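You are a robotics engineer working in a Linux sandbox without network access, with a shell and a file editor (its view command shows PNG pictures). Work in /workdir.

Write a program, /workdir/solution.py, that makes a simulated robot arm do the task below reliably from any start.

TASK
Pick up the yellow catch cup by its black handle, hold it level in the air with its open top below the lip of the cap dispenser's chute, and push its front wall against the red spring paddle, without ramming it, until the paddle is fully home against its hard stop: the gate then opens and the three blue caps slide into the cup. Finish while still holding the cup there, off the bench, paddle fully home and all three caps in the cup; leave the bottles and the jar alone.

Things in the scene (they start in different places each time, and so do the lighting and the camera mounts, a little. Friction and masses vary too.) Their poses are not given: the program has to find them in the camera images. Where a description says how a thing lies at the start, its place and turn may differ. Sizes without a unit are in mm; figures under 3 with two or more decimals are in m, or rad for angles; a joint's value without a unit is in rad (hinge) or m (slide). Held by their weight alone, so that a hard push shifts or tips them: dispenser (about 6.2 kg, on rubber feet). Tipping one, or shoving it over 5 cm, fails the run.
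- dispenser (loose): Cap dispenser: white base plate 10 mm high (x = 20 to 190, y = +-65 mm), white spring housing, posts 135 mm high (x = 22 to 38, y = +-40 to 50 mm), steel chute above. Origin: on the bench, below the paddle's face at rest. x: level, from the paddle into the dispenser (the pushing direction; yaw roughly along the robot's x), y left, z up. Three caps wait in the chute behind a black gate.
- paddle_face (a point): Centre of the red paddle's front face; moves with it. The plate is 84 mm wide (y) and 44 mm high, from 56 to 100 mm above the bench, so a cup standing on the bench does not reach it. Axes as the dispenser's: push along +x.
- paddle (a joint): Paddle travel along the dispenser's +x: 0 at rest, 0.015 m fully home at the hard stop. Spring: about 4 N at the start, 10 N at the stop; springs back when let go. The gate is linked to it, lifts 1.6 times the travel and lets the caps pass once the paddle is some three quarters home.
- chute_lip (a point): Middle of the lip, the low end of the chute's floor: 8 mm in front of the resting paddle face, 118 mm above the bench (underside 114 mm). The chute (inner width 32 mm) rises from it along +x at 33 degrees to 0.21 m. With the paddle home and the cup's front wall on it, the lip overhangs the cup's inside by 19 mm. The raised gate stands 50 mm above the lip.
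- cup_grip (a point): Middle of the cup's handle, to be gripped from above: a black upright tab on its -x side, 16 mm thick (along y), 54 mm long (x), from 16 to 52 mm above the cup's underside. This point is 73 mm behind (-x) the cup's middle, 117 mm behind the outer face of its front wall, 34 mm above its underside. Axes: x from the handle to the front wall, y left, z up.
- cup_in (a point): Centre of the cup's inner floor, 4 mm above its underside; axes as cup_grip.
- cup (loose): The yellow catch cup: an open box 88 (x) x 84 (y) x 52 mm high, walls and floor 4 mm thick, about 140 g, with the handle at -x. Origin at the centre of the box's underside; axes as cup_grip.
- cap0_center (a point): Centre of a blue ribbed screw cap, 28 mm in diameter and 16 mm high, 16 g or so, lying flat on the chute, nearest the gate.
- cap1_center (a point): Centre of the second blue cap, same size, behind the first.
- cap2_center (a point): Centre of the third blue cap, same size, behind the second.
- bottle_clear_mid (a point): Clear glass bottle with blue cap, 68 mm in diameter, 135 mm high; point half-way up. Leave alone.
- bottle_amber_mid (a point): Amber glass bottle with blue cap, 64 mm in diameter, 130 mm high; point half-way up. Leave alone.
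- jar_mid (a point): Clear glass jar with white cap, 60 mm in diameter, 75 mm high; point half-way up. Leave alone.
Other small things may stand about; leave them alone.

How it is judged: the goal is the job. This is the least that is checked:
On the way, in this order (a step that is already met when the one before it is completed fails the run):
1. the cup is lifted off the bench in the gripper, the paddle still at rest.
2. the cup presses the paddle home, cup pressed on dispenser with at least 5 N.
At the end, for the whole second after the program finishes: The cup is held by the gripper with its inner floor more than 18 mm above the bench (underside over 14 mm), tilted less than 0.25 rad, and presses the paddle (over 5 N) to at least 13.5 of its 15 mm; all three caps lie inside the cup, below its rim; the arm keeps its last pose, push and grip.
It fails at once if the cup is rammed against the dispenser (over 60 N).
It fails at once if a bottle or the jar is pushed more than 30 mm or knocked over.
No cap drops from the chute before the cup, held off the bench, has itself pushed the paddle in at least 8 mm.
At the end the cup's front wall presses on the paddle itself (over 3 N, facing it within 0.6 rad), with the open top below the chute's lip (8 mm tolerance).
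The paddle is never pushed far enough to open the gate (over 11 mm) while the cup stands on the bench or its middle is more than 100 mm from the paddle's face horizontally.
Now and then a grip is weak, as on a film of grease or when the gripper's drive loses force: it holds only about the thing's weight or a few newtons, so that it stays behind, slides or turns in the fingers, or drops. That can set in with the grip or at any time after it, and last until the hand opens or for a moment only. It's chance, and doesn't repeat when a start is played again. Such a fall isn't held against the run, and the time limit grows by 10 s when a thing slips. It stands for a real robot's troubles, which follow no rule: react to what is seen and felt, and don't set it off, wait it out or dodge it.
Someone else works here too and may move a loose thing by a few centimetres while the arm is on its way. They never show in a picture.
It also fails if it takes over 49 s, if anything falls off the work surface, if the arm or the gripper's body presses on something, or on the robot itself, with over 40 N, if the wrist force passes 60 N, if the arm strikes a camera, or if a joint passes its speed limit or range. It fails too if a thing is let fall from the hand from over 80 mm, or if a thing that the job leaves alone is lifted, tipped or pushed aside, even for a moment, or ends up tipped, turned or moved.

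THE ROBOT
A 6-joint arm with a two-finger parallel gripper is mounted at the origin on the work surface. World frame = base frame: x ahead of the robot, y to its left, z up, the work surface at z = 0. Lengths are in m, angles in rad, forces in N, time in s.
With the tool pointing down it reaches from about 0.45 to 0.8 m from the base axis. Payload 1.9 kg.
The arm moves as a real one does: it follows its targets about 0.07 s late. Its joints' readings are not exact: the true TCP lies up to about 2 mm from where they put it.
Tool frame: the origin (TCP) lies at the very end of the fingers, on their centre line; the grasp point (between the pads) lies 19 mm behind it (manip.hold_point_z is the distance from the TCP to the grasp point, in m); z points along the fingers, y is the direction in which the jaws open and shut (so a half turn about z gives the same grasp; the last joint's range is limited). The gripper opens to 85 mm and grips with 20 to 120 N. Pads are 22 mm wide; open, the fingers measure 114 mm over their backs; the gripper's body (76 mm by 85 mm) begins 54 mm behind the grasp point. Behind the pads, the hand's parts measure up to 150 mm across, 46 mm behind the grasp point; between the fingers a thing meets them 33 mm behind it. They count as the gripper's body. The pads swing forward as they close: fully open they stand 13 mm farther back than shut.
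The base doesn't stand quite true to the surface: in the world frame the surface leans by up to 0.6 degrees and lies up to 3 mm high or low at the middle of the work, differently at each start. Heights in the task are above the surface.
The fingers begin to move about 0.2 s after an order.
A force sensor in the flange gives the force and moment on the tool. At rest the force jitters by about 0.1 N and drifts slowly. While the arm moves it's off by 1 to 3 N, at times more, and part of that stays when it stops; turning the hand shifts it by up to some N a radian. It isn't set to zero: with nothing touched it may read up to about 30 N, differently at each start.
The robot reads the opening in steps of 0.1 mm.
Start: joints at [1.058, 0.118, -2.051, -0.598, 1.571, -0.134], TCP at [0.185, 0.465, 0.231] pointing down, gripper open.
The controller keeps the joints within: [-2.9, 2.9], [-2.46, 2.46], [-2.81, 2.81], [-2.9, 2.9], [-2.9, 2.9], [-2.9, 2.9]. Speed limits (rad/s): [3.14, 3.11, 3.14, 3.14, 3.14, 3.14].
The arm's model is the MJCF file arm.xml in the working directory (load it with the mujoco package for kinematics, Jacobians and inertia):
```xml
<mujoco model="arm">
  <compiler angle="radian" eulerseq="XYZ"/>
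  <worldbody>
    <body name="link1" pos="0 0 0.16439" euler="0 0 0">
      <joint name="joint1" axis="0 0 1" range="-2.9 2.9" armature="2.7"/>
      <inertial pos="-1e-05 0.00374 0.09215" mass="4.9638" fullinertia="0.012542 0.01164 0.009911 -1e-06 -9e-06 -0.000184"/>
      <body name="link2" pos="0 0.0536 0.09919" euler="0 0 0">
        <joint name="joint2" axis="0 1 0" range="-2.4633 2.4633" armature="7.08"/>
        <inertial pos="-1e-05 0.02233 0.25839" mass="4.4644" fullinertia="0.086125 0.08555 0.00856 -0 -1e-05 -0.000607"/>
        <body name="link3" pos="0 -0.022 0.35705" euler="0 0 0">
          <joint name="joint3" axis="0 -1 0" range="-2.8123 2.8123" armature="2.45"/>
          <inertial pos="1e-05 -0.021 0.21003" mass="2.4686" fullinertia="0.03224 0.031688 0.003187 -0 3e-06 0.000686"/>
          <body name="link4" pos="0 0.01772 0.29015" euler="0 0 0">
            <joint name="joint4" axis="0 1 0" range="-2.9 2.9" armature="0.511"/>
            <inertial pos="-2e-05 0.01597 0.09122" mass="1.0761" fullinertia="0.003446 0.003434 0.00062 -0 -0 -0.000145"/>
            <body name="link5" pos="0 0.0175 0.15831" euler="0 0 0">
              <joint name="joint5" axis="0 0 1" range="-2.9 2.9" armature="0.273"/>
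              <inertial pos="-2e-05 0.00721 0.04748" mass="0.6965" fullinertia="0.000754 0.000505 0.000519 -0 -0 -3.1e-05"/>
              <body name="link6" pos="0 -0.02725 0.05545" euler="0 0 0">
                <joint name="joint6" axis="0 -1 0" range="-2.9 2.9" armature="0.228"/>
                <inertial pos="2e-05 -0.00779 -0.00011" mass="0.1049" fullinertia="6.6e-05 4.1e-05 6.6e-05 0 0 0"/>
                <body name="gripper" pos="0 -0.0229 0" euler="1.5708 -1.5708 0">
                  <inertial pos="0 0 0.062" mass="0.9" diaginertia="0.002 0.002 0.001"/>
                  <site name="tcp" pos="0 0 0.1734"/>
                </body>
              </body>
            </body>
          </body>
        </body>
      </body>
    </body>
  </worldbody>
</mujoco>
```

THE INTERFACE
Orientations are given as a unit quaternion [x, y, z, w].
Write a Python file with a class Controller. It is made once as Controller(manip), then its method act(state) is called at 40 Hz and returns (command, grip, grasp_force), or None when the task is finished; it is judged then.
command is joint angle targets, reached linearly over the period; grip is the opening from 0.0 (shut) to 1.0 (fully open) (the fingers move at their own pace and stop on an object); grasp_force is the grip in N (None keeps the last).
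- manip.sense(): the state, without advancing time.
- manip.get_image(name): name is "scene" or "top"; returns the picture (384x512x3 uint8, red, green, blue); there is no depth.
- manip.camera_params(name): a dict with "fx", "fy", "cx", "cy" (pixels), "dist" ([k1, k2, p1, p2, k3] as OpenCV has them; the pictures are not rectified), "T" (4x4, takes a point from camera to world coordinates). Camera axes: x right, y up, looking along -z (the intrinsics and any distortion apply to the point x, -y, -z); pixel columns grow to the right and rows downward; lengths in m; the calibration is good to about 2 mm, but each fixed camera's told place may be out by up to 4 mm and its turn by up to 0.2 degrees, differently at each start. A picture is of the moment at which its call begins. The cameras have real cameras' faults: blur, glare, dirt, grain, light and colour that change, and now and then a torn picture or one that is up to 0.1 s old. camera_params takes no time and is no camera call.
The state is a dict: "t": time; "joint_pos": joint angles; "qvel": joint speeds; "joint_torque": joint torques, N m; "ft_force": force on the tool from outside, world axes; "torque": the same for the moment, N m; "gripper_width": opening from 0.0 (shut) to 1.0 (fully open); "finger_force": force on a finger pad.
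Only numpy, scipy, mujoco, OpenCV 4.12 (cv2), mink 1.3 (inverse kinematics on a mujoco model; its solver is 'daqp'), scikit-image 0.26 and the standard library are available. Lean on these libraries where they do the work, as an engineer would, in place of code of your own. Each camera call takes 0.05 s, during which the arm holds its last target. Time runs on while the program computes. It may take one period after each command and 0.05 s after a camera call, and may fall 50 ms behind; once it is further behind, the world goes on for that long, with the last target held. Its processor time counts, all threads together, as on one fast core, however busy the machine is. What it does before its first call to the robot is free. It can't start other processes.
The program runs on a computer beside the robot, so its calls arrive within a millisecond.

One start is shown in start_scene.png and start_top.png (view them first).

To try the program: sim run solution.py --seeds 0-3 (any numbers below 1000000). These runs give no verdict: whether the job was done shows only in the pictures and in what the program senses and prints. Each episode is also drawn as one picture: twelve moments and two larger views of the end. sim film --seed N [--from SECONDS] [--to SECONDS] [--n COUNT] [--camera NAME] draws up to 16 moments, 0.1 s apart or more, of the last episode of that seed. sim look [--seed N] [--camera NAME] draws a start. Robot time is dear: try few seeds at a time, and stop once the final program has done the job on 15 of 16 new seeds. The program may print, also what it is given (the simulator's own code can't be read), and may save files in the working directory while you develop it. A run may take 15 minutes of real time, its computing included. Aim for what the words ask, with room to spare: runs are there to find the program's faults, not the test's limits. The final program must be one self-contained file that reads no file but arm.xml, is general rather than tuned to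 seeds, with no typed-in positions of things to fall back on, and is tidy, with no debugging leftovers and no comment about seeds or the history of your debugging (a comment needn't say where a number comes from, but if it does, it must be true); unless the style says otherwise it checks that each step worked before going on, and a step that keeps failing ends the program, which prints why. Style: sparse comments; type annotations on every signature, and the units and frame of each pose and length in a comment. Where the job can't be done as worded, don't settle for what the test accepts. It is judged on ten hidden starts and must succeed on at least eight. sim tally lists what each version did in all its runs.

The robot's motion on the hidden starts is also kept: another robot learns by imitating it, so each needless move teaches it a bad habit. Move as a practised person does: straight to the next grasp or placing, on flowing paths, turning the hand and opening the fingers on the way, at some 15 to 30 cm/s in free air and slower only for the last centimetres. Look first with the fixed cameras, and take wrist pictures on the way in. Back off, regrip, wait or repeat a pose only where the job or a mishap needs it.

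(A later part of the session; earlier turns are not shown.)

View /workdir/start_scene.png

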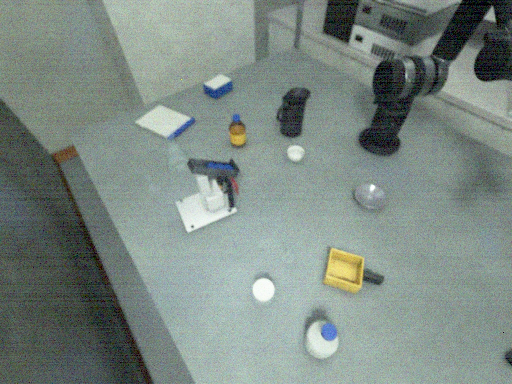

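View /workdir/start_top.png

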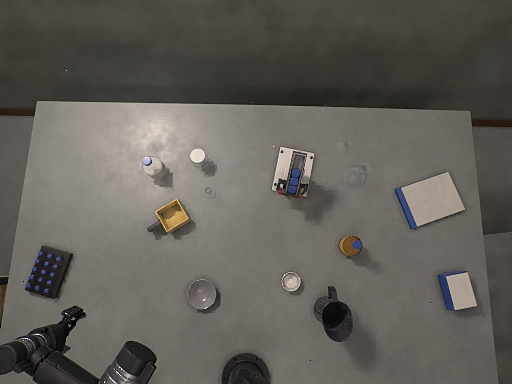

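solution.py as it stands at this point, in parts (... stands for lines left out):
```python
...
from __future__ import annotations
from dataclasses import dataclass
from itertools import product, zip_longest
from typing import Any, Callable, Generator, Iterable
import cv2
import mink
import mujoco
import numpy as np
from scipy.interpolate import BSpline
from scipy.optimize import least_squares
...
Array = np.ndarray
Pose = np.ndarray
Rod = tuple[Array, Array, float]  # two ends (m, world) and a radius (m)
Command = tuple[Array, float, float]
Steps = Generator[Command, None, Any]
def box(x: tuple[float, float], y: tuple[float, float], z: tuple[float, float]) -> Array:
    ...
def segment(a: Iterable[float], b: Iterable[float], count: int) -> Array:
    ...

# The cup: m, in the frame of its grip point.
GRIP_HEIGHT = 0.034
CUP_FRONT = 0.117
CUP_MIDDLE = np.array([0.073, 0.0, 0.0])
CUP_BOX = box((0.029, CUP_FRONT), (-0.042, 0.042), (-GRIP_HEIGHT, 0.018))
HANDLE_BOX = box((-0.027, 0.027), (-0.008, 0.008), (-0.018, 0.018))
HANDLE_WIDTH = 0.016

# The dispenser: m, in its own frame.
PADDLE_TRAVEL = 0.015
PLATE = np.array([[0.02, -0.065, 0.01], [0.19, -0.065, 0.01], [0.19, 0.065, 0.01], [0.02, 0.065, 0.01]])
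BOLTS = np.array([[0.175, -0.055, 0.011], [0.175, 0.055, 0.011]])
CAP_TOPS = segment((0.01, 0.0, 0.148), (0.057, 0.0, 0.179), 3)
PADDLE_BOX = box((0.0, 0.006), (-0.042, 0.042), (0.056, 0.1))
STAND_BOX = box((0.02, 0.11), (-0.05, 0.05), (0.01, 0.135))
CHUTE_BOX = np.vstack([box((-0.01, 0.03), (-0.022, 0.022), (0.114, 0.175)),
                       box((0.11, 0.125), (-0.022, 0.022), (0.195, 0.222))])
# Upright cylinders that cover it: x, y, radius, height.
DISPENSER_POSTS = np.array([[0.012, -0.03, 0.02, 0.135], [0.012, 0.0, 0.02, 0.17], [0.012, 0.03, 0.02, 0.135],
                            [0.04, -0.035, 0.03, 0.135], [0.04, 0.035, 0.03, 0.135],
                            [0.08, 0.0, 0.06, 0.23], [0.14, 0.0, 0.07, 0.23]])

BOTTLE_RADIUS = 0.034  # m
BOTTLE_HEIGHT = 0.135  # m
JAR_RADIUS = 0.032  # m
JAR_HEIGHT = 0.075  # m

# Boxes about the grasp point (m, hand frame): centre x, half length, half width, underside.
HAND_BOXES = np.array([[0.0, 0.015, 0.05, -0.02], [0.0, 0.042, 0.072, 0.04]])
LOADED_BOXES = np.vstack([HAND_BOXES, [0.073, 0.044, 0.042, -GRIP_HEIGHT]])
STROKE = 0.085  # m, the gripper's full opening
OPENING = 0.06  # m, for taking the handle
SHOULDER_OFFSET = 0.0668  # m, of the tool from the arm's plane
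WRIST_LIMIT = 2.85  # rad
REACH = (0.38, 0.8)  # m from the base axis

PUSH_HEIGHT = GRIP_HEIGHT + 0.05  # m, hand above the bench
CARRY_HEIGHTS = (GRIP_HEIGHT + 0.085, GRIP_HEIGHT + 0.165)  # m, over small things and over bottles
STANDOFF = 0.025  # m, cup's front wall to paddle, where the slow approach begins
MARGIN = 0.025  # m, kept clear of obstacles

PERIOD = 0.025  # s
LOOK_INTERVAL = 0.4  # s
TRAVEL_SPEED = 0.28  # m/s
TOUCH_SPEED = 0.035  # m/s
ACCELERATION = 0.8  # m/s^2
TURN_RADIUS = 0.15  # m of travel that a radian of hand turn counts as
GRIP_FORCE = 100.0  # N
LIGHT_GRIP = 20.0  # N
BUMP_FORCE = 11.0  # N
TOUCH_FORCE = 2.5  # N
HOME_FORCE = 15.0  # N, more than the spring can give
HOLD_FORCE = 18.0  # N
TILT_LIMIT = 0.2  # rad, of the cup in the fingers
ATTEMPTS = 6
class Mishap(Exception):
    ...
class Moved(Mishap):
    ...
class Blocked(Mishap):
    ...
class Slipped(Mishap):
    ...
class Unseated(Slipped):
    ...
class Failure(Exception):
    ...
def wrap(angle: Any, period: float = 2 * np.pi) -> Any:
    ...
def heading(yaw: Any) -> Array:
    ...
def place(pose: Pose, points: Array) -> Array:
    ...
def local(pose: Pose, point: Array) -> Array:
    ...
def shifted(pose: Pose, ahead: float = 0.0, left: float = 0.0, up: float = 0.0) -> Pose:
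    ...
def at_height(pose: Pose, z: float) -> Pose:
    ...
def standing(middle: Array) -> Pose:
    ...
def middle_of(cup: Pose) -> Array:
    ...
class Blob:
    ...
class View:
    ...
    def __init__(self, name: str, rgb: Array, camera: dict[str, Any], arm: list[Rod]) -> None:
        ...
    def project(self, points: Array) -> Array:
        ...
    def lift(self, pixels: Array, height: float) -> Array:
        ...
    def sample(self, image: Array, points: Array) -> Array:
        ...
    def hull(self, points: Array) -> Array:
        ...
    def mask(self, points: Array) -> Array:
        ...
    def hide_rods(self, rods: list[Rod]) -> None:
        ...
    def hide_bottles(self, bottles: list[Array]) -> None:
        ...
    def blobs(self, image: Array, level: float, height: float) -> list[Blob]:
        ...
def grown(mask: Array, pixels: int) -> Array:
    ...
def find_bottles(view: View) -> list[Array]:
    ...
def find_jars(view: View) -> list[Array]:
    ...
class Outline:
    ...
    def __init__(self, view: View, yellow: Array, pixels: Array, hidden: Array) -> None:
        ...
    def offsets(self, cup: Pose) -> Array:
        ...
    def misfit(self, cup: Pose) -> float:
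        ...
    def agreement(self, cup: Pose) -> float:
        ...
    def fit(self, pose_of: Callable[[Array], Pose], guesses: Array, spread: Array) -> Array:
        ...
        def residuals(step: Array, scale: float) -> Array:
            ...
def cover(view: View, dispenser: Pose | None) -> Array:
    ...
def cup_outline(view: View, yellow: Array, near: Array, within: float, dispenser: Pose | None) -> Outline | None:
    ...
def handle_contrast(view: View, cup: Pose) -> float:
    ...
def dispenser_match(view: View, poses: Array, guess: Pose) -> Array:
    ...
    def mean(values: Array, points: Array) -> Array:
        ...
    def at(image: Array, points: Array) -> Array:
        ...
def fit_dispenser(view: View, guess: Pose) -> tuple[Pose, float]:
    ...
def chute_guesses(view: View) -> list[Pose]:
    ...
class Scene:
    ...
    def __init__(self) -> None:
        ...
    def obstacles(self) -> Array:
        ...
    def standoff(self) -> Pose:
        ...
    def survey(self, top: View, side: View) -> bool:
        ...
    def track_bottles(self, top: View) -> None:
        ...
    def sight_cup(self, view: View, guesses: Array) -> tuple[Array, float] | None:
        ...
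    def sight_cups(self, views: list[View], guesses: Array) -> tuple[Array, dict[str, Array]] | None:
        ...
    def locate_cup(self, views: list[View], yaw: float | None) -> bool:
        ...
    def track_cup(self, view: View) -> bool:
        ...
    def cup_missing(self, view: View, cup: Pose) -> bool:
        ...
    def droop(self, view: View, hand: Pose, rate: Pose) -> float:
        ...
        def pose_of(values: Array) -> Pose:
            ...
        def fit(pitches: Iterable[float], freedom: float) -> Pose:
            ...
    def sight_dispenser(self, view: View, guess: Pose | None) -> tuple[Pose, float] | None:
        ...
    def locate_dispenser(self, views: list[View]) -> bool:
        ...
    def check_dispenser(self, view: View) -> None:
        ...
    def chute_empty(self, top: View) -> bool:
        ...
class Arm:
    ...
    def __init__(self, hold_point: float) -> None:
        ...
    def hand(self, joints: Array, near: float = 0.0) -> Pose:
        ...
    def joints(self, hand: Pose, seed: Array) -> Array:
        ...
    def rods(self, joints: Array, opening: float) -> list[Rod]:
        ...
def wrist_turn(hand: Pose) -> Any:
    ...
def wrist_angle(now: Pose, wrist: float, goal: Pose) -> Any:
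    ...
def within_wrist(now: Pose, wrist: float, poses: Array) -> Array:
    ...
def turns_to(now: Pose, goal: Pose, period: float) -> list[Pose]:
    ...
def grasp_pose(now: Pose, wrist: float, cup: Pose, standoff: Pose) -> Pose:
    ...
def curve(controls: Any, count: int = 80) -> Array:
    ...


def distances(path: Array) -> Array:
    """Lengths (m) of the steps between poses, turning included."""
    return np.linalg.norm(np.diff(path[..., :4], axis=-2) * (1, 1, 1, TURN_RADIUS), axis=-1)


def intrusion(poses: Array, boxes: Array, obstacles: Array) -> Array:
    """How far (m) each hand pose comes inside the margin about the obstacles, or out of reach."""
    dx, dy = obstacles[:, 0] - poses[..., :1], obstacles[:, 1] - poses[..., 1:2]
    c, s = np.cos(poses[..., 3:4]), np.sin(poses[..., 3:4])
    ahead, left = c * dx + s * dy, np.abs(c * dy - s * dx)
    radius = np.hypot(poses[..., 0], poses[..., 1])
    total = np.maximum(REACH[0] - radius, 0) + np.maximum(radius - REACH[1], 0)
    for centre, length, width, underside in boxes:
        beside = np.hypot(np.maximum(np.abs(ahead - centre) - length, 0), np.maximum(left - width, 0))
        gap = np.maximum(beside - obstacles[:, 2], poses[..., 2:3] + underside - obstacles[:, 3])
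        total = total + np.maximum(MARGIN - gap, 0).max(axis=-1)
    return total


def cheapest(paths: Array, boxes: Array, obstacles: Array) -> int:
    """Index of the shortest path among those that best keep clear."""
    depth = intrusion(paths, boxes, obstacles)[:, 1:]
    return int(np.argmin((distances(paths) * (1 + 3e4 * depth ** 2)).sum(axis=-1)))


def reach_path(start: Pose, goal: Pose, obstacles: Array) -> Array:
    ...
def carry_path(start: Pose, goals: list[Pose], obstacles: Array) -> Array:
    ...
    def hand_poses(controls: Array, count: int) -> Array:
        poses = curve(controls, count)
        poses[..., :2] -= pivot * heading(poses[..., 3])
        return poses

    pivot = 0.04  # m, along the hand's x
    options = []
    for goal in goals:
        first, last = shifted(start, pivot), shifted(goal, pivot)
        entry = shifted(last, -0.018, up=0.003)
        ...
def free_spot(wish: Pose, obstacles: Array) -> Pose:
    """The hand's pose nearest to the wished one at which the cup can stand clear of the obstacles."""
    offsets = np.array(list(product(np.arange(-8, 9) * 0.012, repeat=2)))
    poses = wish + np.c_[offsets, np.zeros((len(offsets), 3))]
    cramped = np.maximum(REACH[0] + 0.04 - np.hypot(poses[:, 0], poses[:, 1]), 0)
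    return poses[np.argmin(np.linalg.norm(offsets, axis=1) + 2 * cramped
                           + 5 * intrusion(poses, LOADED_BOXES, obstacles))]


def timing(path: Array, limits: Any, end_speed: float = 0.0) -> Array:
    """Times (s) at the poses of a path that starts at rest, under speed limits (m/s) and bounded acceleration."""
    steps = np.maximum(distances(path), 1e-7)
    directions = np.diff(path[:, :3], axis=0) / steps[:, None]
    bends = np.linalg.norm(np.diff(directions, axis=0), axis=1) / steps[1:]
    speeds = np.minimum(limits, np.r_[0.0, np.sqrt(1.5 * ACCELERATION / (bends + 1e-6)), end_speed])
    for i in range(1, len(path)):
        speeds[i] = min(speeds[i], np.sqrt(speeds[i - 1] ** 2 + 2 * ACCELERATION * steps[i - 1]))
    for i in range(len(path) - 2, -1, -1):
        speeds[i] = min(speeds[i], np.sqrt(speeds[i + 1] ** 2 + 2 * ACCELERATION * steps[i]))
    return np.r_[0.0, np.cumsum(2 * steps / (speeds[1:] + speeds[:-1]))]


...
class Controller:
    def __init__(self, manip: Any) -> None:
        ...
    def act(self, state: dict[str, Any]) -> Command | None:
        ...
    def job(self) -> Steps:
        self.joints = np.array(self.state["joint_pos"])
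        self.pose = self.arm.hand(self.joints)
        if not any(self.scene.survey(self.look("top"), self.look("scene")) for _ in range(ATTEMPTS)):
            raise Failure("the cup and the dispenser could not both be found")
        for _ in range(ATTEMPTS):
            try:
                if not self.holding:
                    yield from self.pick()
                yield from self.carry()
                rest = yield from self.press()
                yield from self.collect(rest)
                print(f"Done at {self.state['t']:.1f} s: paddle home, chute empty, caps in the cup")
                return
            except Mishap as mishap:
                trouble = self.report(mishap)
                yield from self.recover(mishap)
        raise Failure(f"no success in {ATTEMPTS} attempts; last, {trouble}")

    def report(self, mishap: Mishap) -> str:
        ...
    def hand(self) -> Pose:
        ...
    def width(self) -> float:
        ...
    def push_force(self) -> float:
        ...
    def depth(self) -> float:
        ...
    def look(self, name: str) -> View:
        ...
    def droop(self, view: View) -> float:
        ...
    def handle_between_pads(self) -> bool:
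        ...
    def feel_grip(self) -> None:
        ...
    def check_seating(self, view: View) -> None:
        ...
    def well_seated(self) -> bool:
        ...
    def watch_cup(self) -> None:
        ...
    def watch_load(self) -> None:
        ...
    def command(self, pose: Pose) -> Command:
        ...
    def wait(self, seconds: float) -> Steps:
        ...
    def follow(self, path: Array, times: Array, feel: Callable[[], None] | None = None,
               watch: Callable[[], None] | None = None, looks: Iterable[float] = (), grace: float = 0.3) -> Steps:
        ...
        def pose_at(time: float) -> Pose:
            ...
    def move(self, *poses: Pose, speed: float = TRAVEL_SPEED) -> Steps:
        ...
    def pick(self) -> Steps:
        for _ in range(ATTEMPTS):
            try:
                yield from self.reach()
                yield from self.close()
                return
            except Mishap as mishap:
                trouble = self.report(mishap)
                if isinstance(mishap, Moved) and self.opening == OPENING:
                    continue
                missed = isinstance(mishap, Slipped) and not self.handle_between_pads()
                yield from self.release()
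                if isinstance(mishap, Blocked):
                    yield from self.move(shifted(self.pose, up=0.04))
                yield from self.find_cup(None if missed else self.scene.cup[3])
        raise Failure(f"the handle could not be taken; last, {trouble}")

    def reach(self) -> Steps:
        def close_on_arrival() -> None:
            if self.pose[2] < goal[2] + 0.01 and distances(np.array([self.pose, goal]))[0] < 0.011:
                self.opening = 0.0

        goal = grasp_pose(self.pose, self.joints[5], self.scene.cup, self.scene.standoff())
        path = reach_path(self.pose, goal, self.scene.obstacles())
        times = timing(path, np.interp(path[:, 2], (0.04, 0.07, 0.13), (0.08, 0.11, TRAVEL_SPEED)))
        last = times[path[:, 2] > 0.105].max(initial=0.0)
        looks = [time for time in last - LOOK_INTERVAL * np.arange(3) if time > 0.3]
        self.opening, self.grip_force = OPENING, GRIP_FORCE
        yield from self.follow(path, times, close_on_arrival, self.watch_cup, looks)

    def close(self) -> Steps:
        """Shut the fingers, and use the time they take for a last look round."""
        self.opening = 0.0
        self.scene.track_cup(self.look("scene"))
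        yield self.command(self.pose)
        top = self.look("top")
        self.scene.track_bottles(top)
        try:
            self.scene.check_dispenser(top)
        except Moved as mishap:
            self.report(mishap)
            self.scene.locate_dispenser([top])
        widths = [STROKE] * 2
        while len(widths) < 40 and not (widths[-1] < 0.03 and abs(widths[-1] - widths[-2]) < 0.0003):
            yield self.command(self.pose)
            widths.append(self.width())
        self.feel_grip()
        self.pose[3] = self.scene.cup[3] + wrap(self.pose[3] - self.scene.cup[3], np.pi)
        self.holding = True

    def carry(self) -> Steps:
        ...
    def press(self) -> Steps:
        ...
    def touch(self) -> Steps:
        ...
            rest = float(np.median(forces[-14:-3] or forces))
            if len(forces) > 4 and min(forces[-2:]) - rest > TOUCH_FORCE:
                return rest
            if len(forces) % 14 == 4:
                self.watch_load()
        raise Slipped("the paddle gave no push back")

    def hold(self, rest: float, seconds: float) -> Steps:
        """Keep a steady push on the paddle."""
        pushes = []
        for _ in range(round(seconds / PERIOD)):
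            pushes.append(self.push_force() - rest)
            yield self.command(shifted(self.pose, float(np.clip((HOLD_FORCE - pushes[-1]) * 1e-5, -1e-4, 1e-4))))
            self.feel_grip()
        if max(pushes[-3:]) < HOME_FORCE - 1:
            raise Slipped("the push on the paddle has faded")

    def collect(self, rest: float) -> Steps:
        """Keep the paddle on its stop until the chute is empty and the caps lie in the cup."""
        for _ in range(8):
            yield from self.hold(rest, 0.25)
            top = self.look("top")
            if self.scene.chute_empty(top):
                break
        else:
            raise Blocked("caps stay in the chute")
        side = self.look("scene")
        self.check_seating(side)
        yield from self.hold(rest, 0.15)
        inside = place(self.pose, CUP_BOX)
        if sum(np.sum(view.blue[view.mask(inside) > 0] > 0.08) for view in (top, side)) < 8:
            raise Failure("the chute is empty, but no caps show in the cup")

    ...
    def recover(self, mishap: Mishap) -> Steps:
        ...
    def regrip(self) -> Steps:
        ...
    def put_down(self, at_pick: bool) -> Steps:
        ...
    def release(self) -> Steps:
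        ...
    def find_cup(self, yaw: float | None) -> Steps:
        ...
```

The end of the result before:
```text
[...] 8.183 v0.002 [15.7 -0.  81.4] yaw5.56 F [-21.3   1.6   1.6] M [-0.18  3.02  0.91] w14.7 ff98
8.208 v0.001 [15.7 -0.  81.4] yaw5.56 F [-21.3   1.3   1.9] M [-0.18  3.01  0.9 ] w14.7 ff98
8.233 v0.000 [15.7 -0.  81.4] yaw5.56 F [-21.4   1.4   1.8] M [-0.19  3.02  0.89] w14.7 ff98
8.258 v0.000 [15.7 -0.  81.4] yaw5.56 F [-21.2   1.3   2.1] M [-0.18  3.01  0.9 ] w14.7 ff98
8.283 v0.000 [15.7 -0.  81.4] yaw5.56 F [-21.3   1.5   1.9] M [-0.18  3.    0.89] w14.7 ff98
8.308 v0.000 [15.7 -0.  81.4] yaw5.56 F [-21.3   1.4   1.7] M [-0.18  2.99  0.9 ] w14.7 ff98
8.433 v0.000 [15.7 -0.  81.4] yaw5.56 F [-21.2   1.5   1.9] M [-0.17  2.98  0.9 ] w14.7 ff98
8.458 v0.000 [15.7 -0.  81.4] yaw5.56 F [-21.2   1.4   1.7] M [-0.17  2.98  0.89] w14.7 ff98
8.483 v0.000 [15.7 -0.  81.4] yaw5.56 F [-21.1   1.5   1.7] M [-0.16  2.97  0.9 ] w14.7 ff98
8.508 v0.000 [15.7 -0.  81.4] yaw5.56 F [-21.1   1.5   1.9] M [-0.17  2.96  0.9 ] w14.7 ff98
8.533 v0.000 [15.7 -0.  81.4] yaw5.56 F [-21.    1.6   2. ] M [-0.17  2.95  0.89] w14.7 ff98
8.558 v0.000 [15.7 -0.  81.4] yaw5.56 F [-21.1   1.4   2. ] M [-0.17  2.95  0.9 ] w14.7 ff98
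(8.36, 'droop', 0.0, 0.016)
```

```bash
cd /workdir; . mk.sh; cat > e8.py <<'E'
exec(open('ed.py').read())
between("    def hold(","    def collect(",'''    def hold(self, rest: float, seconds: float) -> Steps:
        """Keep a steady push on the paddle for that long, and longer if the push has to be restored."""
        start, pushes = self.depth(), []
        while len(pushes) < seconds / PERIOD or min(pushes[-4:]) < HOME_FORCE:
            if self.depth() - start > 0.004 or len(pushes) > 2.0 / PERIOD:
                raise Slipped("the cup gives way under the push")
            pushes.append(self.push_force() - rest)
            advance = np.clip((HOLD_FORCE - pushes[-1]) * 1.4e-5, -1e-4, 2.5e-4)  # m
            yield self.command(shifted(self.pose, float(advance)))
            self.feel_grip()

''')
open('solution.py','w').write(s)
E
python e8.py; mk e "'press',0.016,99,0.0161,True" 13; sim run solution.py --seeds 400-407 2>&1 | cut -c1-200
```

```text
seed 13: ran (16.51 s, 0.08 s of it while the program computed)
  peaks (forces smoothed over 0.04 s; joint_speed as a share of its limit): {'wrist_N': 20.76, 'joint_speed': 0.31}; upsets: ['cup was moved 32 mm at 1.6 s']
  printed:
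    tag 0.58_0.25_0.64 cup [ 0.582  0.253 -0.113] disp [ 0.638 -0.125  0.142] bottles 2 jars 4
    At 1.8 s: the cup has moved
    inject 7.1583
    At 7.8 s: the cup gives way under the push
    Done at 15.2 s: paddle home, chute empty, caps in the cup
    [('stop', 7.33, 'depth 16.8'), ('stop', 14.71, 'depth 15.8'), ('F 20.5', 'r 0.558')] droops [0.56] ffmin 97.0 qmax [2.36 1.52 0.61]
seed 13 drawn, picture: /workdir/pics/film_70_13.png
1 run
seed 400: ran (9.33 s, 0.08 s of it while the program computed)
  peaks (forces smoothed over 0.04 s; joint_speed as a share of its limit): {'wrist_N': 21.98, 'joint_speed': 0.73}
  printed:
    Done at 8.0 s: paddle home, chute empty, caps in the cup
seed 401: ran (9.01 s, 0.08 s of it while the program computed)
  peaks (forces smoothed over 0.04 s; joint_speed as a share of its limit): {'wrist_N': 18.1, 'joint_speed': 0.5}; upsets: ['cup was moved 19 mm at 1.6 s']
  printed:
    At 1.8 s: the cup has moved
    Done at 7.7 s: paddle home, chute empty, caps in the cup
seed 402: stopped at 3.38 s: the arm or the gripper's body pressed on something with over 40 N (gripper body on dispenser_c1) (3.38 s, 0.07 s of it while the program computed)
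  peaks (forces smoothed over 0.04 s; joint_speed as a share of its limit): {'wrist_N': 65.71, 'joint_speed': 0.32}; upsets: ['cup was moved 20 mm at 1.3 s']
  printed:
    At 1.4 s: the cup has moved
    At 2.4 s: the hand ran into something
seed 403: ran (8.97 s, 0.07 s of it while the program computed)
  peaks (forces smoothed over 0.04 s; joint_speed as a share of its limit): {'wrist_N': 21.84, 'joint_speed': 0.36}; upsets: ['cup was moved 28 mm at 1.7 s']
  printed:
    At 1.8 s: the cup has moved
    Done at 7.7 s: paddle home, chute empty, caps in the cup
seed 404: ran (9.37 s, 0.09 s of it while the program computed)
  peaks (forces smoothed over 0.04 s; joint_speed as a share of its limit): {'wrist_N': 17.65, 'joint_speed': 0.67}; upsets: ['cup was moved 27 mm at 2.1 s']
  printed:
    At 2.2 s: the cup has moved
    Done at 8.1 s: paddle home, chute empty, caps in the cup
seed 405: ran (8.64 s, 0.09 s of it while the program computed)
  peaks (forces smoothed over 0.04 s; joint_speed as a share of its limit): {'wrist_N': 18.18, 'joint_speed': 0.32}
  printed:
    Done at 7.3 s: paddle home, chute empty, caps in the cup
seed 406: ran (9.3 s, 0.07 s of it while the program computed)
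  peaks (forces smoothed over 0.04 s; joint_speed as a share of its limit): {'wrist_N': 18.75, 'joint_speed': 0.36}
  printed:
    Done at 8.0 s: paddle home, chute empty, caps in the cup
seed 407: ran (8.42 s, 0.07 s of it while the program computed)
  peaks (forces smoothed over 0.04 s; joint_speed as a share of its limit): {'wrist_N': 21.11, 'joint_speed': 0.37}
  printed:
    Done at 7.1 s: paddle home, chute empty, caps in the cup
seed 400 drawn, picture: /workdir/pics/film_78_400.png
seed 401 drawn, picture: /workdir/pics/film_78_401.png
seed 402 drawn, picture: /workdir/pics/film_78_402.png
seed 403 drawn, picture: /workdir/pics/film_78_403.png
seed 404 drawn, picture: /workdir/pics/film_78_404.png
seed 405 drawn, picture: /workdir/pics/film_78_405.png
seed 406 drawn, picture: /workdir/pics/film_78_406.png
seed 407 drawn, picture: /workdir/pics/film_78_407.png
8 run
```

View /workdir/pics/film_78_402.png

```bash
cd /workdir; cat > cap2.py <<'E'
import pickle
class Controller:
    def __init__(s, m): s.m=m
    def act(s, st):
        d={'st':st}
        for n in ('top','scene'): d[n]=[s.m.get_image(n)]; d[n+'_p']=s.m.camera_params(n)
        pickle.dump(d,open('data/402.pkl','wb'))
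E
sim run cap2.py --seeds 402 >/dev/null; python - <<'E'
import pickle
from solution import *
d=pickle.load(open('data/402.pkl','rb'));S=Scene();print(S.survey(*[View(n,d[n][0],d[n+'_p'],[]) for n in('top','scene')]),S.cup,S.dispenser,local(S.dispenser,S.cup[:3]),S.cup[3]-S.dispenser[3],S.bottles)
E
```

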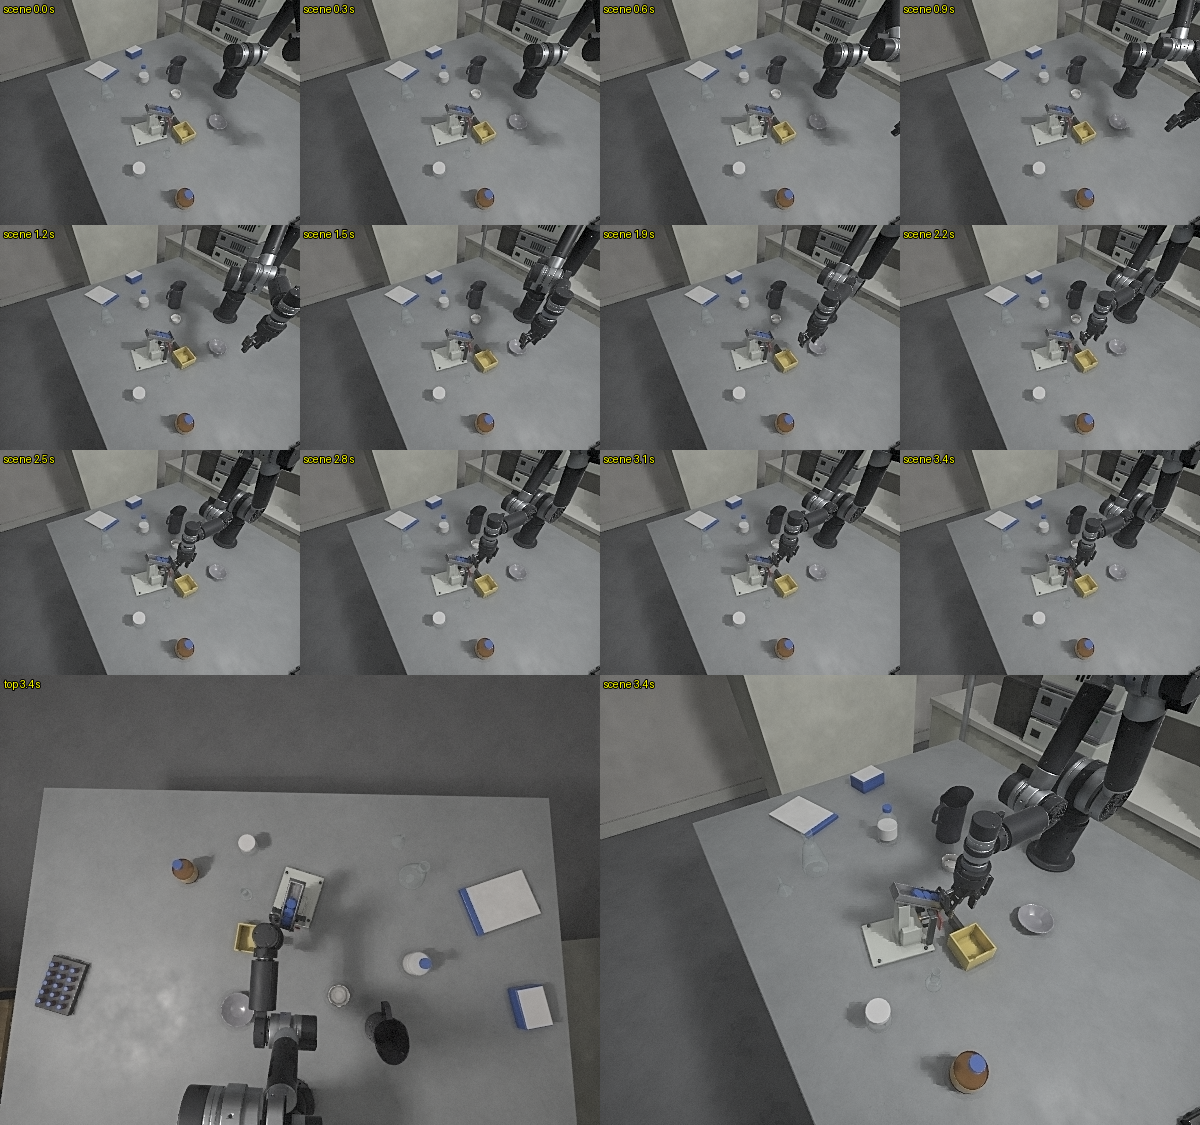

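```text
True [0.46662221 0.03010422 0.034      1.44352674 0.        ] [ 0.51566234  0.01658745  0.         -0.29485148  0.        ] [-0.05085177 -0.00131749  0.034     ] 1.7383782136815342 [array([ 0.41397227, -0.37567308]), array([0.68461999, 0.3385936 ])]
```

```bash
cd /workdir; cat > e9.py <<'E'
exec(open('ed.py').read())
rep("HANDLE_WIDTH = 0.016\n","""HANDLE_WIDTH = 0.016
# Hand poses for pinching the front and side walls by the rim: x, y, z, yaw.
WALL_GRIPS = np.array([[0.115, 0.0, 0.012, np.pi / 2], [0.073, 0.04, 0.012, 0.0], [0.073, -0.04, 0.012, 0.0]])
""")
rep("[0.012, 0.0, 0.02, 0.17]","[0.0, 0.0, 0.024, 0.17]")
rep("HAND_BOXES = np.array([[0.0, 0.015, 0.05, -0.02], [0.0, 0.042, 0.072, 0.04]])",
    "HAND_BOXES = np.array([[0.0, 0.013, 0.048, -0.02], [0.0, 0.022, 0.072, 0.035], [0.0, 0.042, 0.045, 0.054]])")
rep("MARGIN = 0.025  # m, kept clear of obstacles\n","MARGIN = 0.025  # m, kept clear of obstacles where there is a choice\nLEAST_GAP = 0.008  # m, without which the hand does not go in\n")
between("def intrusion(","def cheapest(",'''def gaps(poses: Array, boxes: Array, obstacles: Array) -> Array:
    """For each hand pose, the gap (m) of every box to its nearest obstacle, then the margin left on reach."""
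    dx, dy = obstacles[:, 0] - poses[..., :1], obstacles[:, 1] - poses[..., 1:2]
    c, s = np.cos(poses[..., 3:4]), np.sin(poses[..., 3:4])
    ahead, left = c * dx + s * dy, np.abs(c * dy - s * dx)
    found = []
    for centre, length, width, underside in boxes:
        beside = np.hypot(np.maximum(np.abs(ahead - centre) - length, 0), np.maximum(left - width, 0))
        found.append(np.maximum(beside - obstacles[:, 2], poses[..., 2:3] + underside - obstacles[:, 3]).min(axis=-1))
    radius = np.hypot(poses[..., 0], poses[..., 1])
    return np.stack(found + [np.minimum(radius - REACH[0], REACH[1] - radius)], axis=-1)


def intrusion(poses: Array, boxes: Array, obstacles: Array) -> Array:
    """How far (m) each hand pose comes inside the margin about the obstacles or the limits of reach."""
    return np.maximum(MARGIN - gaps(poses, boxes, obstacles), 0).sum(axis=-1)


''')
rep("REACH = (0.38, 0.8)","REACH = (0.355, 0.82)")
rep("np.maximum(REACH[0] + 0.04 - np.hypot","np.maximum(REACH[0] + 0.065 - np.hypot")
rep("shifted(last, -0.018, up=0.003)","shifted(last, -0.024, up=0.003)")
rep('''def timing(''','''def wall_grip(now: Pose, wrist: float, cup: Pose, shift: Pose, obstacles: Array) -> Pose:
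    """The hand's pose on the wall by which the cup is best slid through a shift (m, world)."""
    grips = [grip for x, y, z, yaw in WALL_GRIPS
             for grip in turns_to(now, shifted(cup, x, y, z) + (0, 0, 0, yaw, 0), np.pi)
             if abs(wrist_angle(now, wrist, grip)) < WRIST_LIMIT - 0.25]
    return min(grips, key=lambda grip: 0.005 * abs(grip[3] - now[3])
               + intrusion(np.array([grip, grip + shift]), HAND_BOXES, obstacles).sum())


def timing(''')
rep('''        for _ in range(ATTEMPTS):
            try:
                yield from self.reach()
                yield from self.close()
''','''        trouble = "there is no room for the hand"
        for _ in range(ATTEMPTS):
            try:
                grasp = grasp_pose(self.pose, self.joints[5], self.scene.cup, self.scene.standoff())
                if gaps(grasp, HAND_BOXES, self.scene.obstacles()).min() < LEAST_GAP:
                    yield from self.make_room()
                    continue
                yield from self.reach(grasp)
                yield from self.close()
''')
rep('''    def reach(self) -> Steps:
''','''    def make_room(self) -> Steps:
        """Slide the cup over the bench by one of its walls, to where the hand fits about the handle."""
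        cup, obstacles = self.scene.cup, self.scene.obstacles()
        shift = free_spot(cup, obstacles) - cup
        grip = wall_grip(self.pose, self.joints[5], cup, shift, obstacles)
        if gaps(np.array([grip, grip + shift]), HAND_BOXES, obstacles).min() < LEAST_GAP:
            raise Failure("there is no room for the hand at the cup's handle or its walls")
        yield from self.reach(grip)
        self.grip_force = LIGHT_GRIP
        yield from self.shut()
        if not 0.001 < self.width() < 0.009:
            raise Slipped("the cup's wall is not between the fingers")
        yield from self.move(shifted(grip + shift, up=0.001), speed=0.15)
        yield from self.release()
        yield from self.find_cup(cup[3])

    def reach(self, goal: Pose) -> Steps:
''')
rep("        goal = grasp_pose(self.pose, self.joints[5], self.scene.cup, self.scene.standoff())\n        path = reach_path","        path = reach_path")
between("        widths = [STROKE] * 2\n","        self.feel_grip()\n        self.pose[3]","        yield from self.shut()\n")
rep('''    def close(self) -> Steps:
        """Shut the fingers, and use''','''    def shut(self) -> Steps:
        """Shut the fingers until they stop."""
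        self.opening, widths = 0.0, [STROKE] * 2
        while len(widths) < 40 and not (widths[-1] < 0.03 and abs(widths[-1] - widths[-2]) < 0.0003):
            yield self.command(self.pose)
            widths.append(self.width())

    def close(self) -> Steps:
        """Shut the fingers on the handle, and use''')
open('solution.py','w').write(s)
E
python e9.py; awk 'length>120' solution.py
cat > mc.py <<'E'
from solution import *
from multiprocessing import Pool
arm=Arm(.0187);q0=np.array([1.058,.118,-2.051,-.598,1.571,-.134])
def one(k):
    R=np.random.default_rng(k);S=Scene()
    while True:
        S.dispenser=np.array([R.uniform(.5,.65),R.uniform(-.24,.02),0,R.uniform(-.7,.55),0])
        m=np.array([R.uniform(.4,.68),R.uniform(.08,.35),R.uniform(-np.pi,np.pi)]);S.cup=standing(m)
        S.bottles=[np.array([R.uniform(.6,.78),R.uniform(.1,.42)]) for _ in range(2)];ob=S.obstacles()
        if np.hypot(*m[:2])>.45 and np.linalg.norm(S.bottles[0]-S.bottles[1])>.1 and gaps(S.cup,np.array([[.073,.044,.042,-.034],[0,.027,.008,-.018]]),ob)[:2].min()>.02: break
    now=arm.hand(q0);w=q0[5];hem=0;rg=1
    g=grasp_pose(now,w,S.cup,S.standoff())
    if gaps(g,HAND_BOXES,ob).min()<LEAST_GAP:
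        sh=free_spot(S.cup,ob)-S.cup;wg=wall_grip(now,w,S.cup,sh,ob);hem=1
        if gaps(np.array([wg,wg+sh]),HAND_BOXES,ob).min()<LEAST_GAP: return [2]+[np.nan]*7
        rg=gaps(reach_path(now,wg,ob),HAND_BOXES,ob)[:,:-1].min()
        w=wrist_angle(now,w,wg+sh);now=wg+sh;S.cup=S.cup+sh;g=grasp_pose(now,w,S.cup,S.standoff())
        if gaps(g,HAND_BOXES,ob).min()<LEAST_GAP: return [3]+[np.nan]*7
    p=reach_path(now,g,ob);w=wrist_angle(now,w,g);h=g.copy();h[3]=S.cup[3]+wrap(g[3]-S.cup[3],np.pi)
    c=carry_path(h,[x for x in turns_to(h,S.standoff(),2*np.pi) if abs(wrist_angle(h,w,x))<2.87],ob)
    c=within_wrist(h,w,c);G=gaps(c,LOADED_BOXES,ob);hi=c[:,2]>.09
    far=hi|(np.linalg.norm(c[:,:2]-c[-1,:2],axis=1)>.04)
    return hem,min(rg,gaps(p,HAND_BOXES,ob)[:,:-1].min()),G[far,:-1].min(),np.hypot(c[:,0],c[:,1]).min(),c[:,2].max(),timing(c,.28)[-1],abs(h[3]-S.cup[3]),G[0,:-1].min()
A=np.array(Pool(4).map(one,range(1500)));np.set_printoptions(suppress=True,precision=3,linewidth=150)
print(np.bincount(A[:,0].astype(int)),'high',np.mean(A[:,4]>.15))
print('hem reachgap carrygap rmin zmax T skew startgap');print(np.nanpercentile(A,[0,.5,2,10,50,98,100],axis=0))
E
python mc.py; sim run solution.py --seeds 402 | cut -c1-200;  sim film --seed 402 --from 1.8 --to 7.8 --n 16
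```

```text
[1366  134] high 0.02266666666666667
hem reachgap carrygap rmin zmax T skew startgap
[[ 0.     0.006 -0.004  0.338  0.086  0.98   0.    -0.002]
 [ 0.     0.009  0.002  0.348  0.119  1.375  0.     0.009]
 [ 0.     0.012  0.007  0.356  0.119  1.494  0.     0.012]
 [ 0.     0.025  0.014  0.376  0.119  1.739  0.     0.024]
 [ 0.     0.09   0.02   0.41   0.119  2.351  0.     0.07 ]
 [ 1.     0.251  0.022  0.495  0.199  3.459  0.145  0.208]
 [ 1.     0.323  0.024  0.526  0.199  3.943  0.294  0.248]]
seed 402: ran (11.91 s, 0.18 s of it while the program computed)
  peaks (forces smoothed over 0.04 s; joint_speed as a share of its limit): {'wrist_N': 17.58, 'joint_speed': 0.71}; upsets: ['cup was moved 20 mm at 1.3 s']
  printed:
    At 1.6 s: the cup has moved
    Done at 10.6 s: paddle home, chute empty, caps in the cup
seed 402 drawn, picture: /workdir/pics/film_80_402.png
1 run
picture: /workdir/pics/part_9_402.png
```

View /workdir/pics/part_9_402.png

```bash
cd /workdir; cat > mc2.py <<'E'
exec(open('mc.py').read().split('A=np')[0].replace("    return hem,min","    if G[far,:-1].min()<.006: i=np.where(far,G[:,:-1].min(1),1).argmin(); print(k,hem,i,G[i].round(3),local(S.dispenser,shifted(c[i],.117)[:3]).round(3),round(wrap(c[i,3]-S.dispenser[3]),2),'r',np.hypot(*c[i,:2]).round(3),'start',local(S.dispenser,h[:3]).round(3),G[0].min().round(3),'end r',np.hypot(*c[-1,:2]).round(3))\n    return hem,min"))
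Pool(4).map(one,range(1500))
E
python -u mc2.py
```

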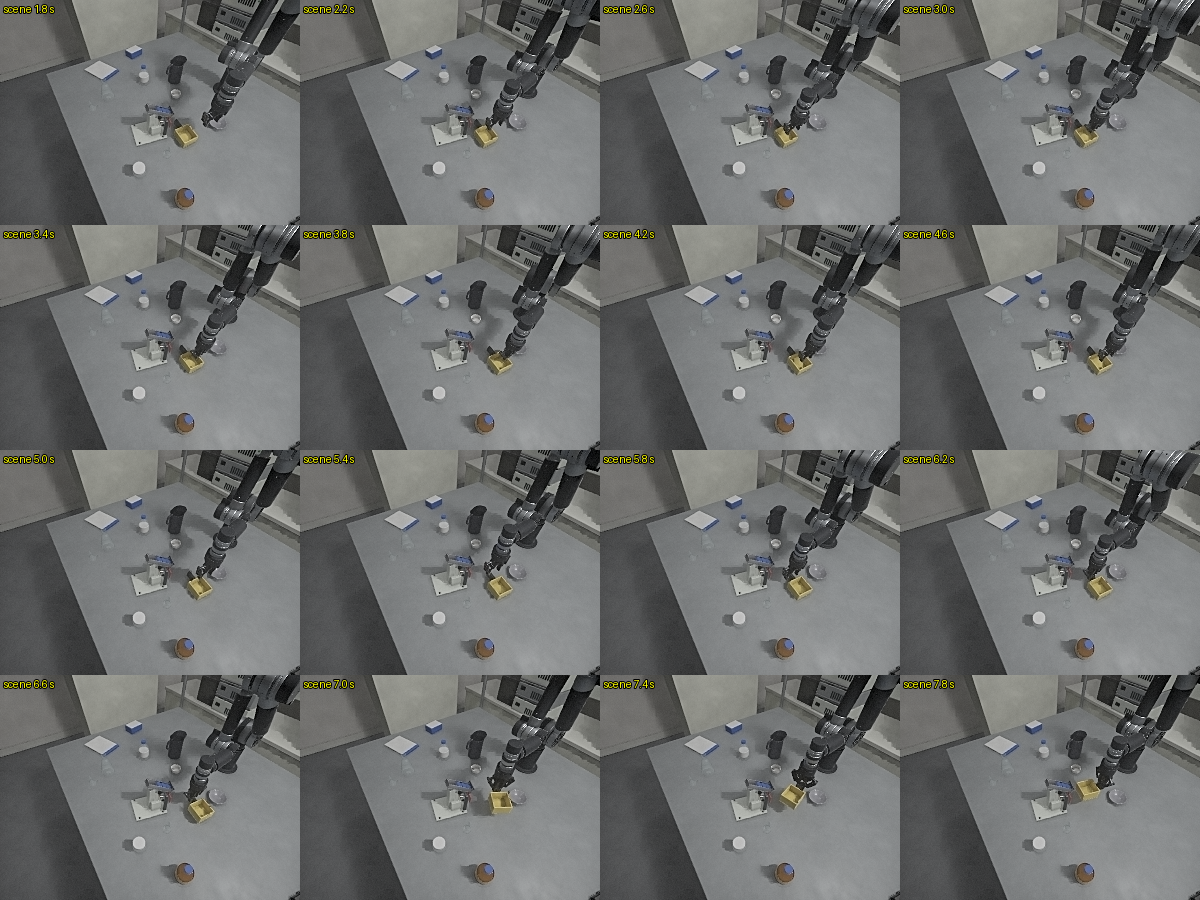

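```text
6 0 93 [ 0.099  0.09   0.075 -0.003  0.024] [-0.017  0.053  0.191] -0.04 r 0.379 start [0.177 0.36  0.034] 0.034 end r 0.406
102 0 93 [0.103 0.094 0.075 0.002 0.027] [-0.023  0.054  0.191] -0.01 r 0.382 start [0.014 0.385 0.034] 0.144 end r 0.412
223 0 106 [0.104 0.094 0.075 0.004 0.015] [-0.04   0.048  0.162] 0.31 r 0.37 start [0.217 0.171 0.034] 0.045 end r 0.385
230 0 105 [0.102 0.093 0.074 0.004 0.029] [-0.035  0.054  0.109] 0.23 r 0.384 start [0.33  0.132 0.034] 0.061 end r 0.408
238 0 98 [ 0.103  0.094  0.075  0.004 -0.001] [-0.035  0.052  0.114] 0.22 r 0.354 start [0.033 0.262 0.034] 0.083 end r 0.368
150 0 97 [ 0.099  0.09   0.07  -0.001  0.001] [-0.03   0.049  0.115] 0.22 r 0.356 start [0.038 0.187 0.034] 0.062 end r 0.366
669 0 97 [ 0.098  0.089  0.069 -0.004  0.077] [-0.018  0.051  0.185] -0.0 r 0.432 start [0.101 0.52  0.034] 0.117 end r 0.473
395 0 99 [0.103 0.094 0.075 0.003 0.022] [-0.031  0.051  0.181] 0.15 r 0.377 start [0.127 0.28  0.034] 0.052 end r 0.402
686 0 95 [0.104 0.095 0.075 0.002 0.026] [-0.023  0.054  0.188] -0.02 r 0.381 start [0.181 0.391 0.034] 0.174 end r 0.416
595 0 99 [0.105 0.096 0.076 0.004 0.049] [-0.03   0.053  0.114] 0.1 r 0.404 start [0.188 0.243 0.034] 0.033 end r 0.44
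411 0 96 [0.104 0.094 0.075 0.003 0.015] [-0.023  0.055  0.187] -0.01 r 0.37 start [0.215 0.295 0.034] 0.076 end r 0.404
697 0 93 [ 0.096  0.087  0.075 -0.004  0.041] [-0.016  0.054  0.191] -0.0 r 0.396 start [0.133 0.285 0.034] 0.055 end r 0.431
712 0 95 [0.106 0.097 0.077 0.004 0.005] [-0.029  0.052  0.116] 0.07 r 0.36 start [0.063 0.249 0.034] 0.07 end r 0.373
536 1 103 [0.105 0.096 0.076 0.005 0.05 ] [-0.036  0.05   0.111] 0.21 r 0.405 start [0.241 0.228 0.034] 0.029 end r 0.43
741 0 94 [0.104 0.095 0.076 0.003 0.022] [-0.024  0.053  0.116] -0.01 r 0.377 start [0.105 0.309 0.034] 0.012 end r 0.398
894 0 100 [0.106 0.096 0.077 0.006 0.04 ] [-0.035  0.052  0.113] 0.18 r 0.395 start [0.171 0.16  0.034] 0.031 end r 0.423
986 1 108 [0.103 0.093 0.074 0.005 0.054] [-0.039  0.051  0.156] 0.31 r 0.409 start [0.298 0.149 0.034] 0.025 end r 0.426
995 0 93 [0.106 0.097 0.077 0.005 0.017] [-0.028  0.054  0.117] 0.04 r 0.372 start [0.001 0.299 0.034] 0.064 end r 0.388
817 0 95 [0.103 0.094 0.075 0.004 0.004] [-0.033  0.052  0.116] 0.18 r 0.359 start [-0.044  0.226  0.034] 0.122 end r 0.37
1092 0 23 [0.03  0.006 0.033 0.052 0.056] [0.044 0.348 0.106] -2.27 r 0.764 start [0.134 0.451 0.034] 0.009 end r 0.38
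1027 0 101 [0.103 0.093 0.074 0.004 0.007] [-0.035  0.053  0.113] 0.24 r 0.362 start [-0.025  0.415  0.034] 0.053 end r 0.374
1410 0 94 [0.102 0.093 0.073 0.001 0.021] [-0.03   0.05   0.116] 0.15 r 0.376 start [0.012 0.168 0.034] 0.033 end r 0.391
1343 0 95 [0.105 0.095 0.076 0.004 0.021] [-0.024  0.055  0.188] -0.01 r 0.376 start [0.141 0.392 0.034] 0.06 end r 0.41
1433 0 92 [ 0.098  0.089  0.076 -0.003  0.031] [-0.018  0.054  0.192] -0.0 r 0.386 start [0.101 0.243 0.034] 0.046 end r 0.417
1441 0 92 [0.106 0.097 0.077 0.004 0.046] [-0.025  0.053  0.192] -0.01 r 0.401 start [0.069 0.27  0.034] 0.09 end r 0.441
1454 0 97 [0.104 0.095 0.076 0.003 0.083] [-0.027  0.054  0.185] 0.05 r 0.438 start [0.077 0.436 0.034] 0.11 end r 0.479
1280 0 0 [ 0.059  0.034  0.035 -0.002  0.064] [-0.154  0.254  0.034] -2.82 r 0.756 start [-0.044  0.291  0.034] -0.002 end r 0.517
1199 0 89 [0.104 0.094 0.075 0.003 0.001] [-0.028  0.053  0.118] 0.08 r 0.356 start [0.015 0.219 0.034] 0.081 end r 0.36
1216 0 88 [ 0.097  0.088  0.08  -0.004  0.02 ] [-0.014  0.053  0.196] -0.05 r 0.375 start [0.044 0.313 0.034] 0.13 end r 0.395
```

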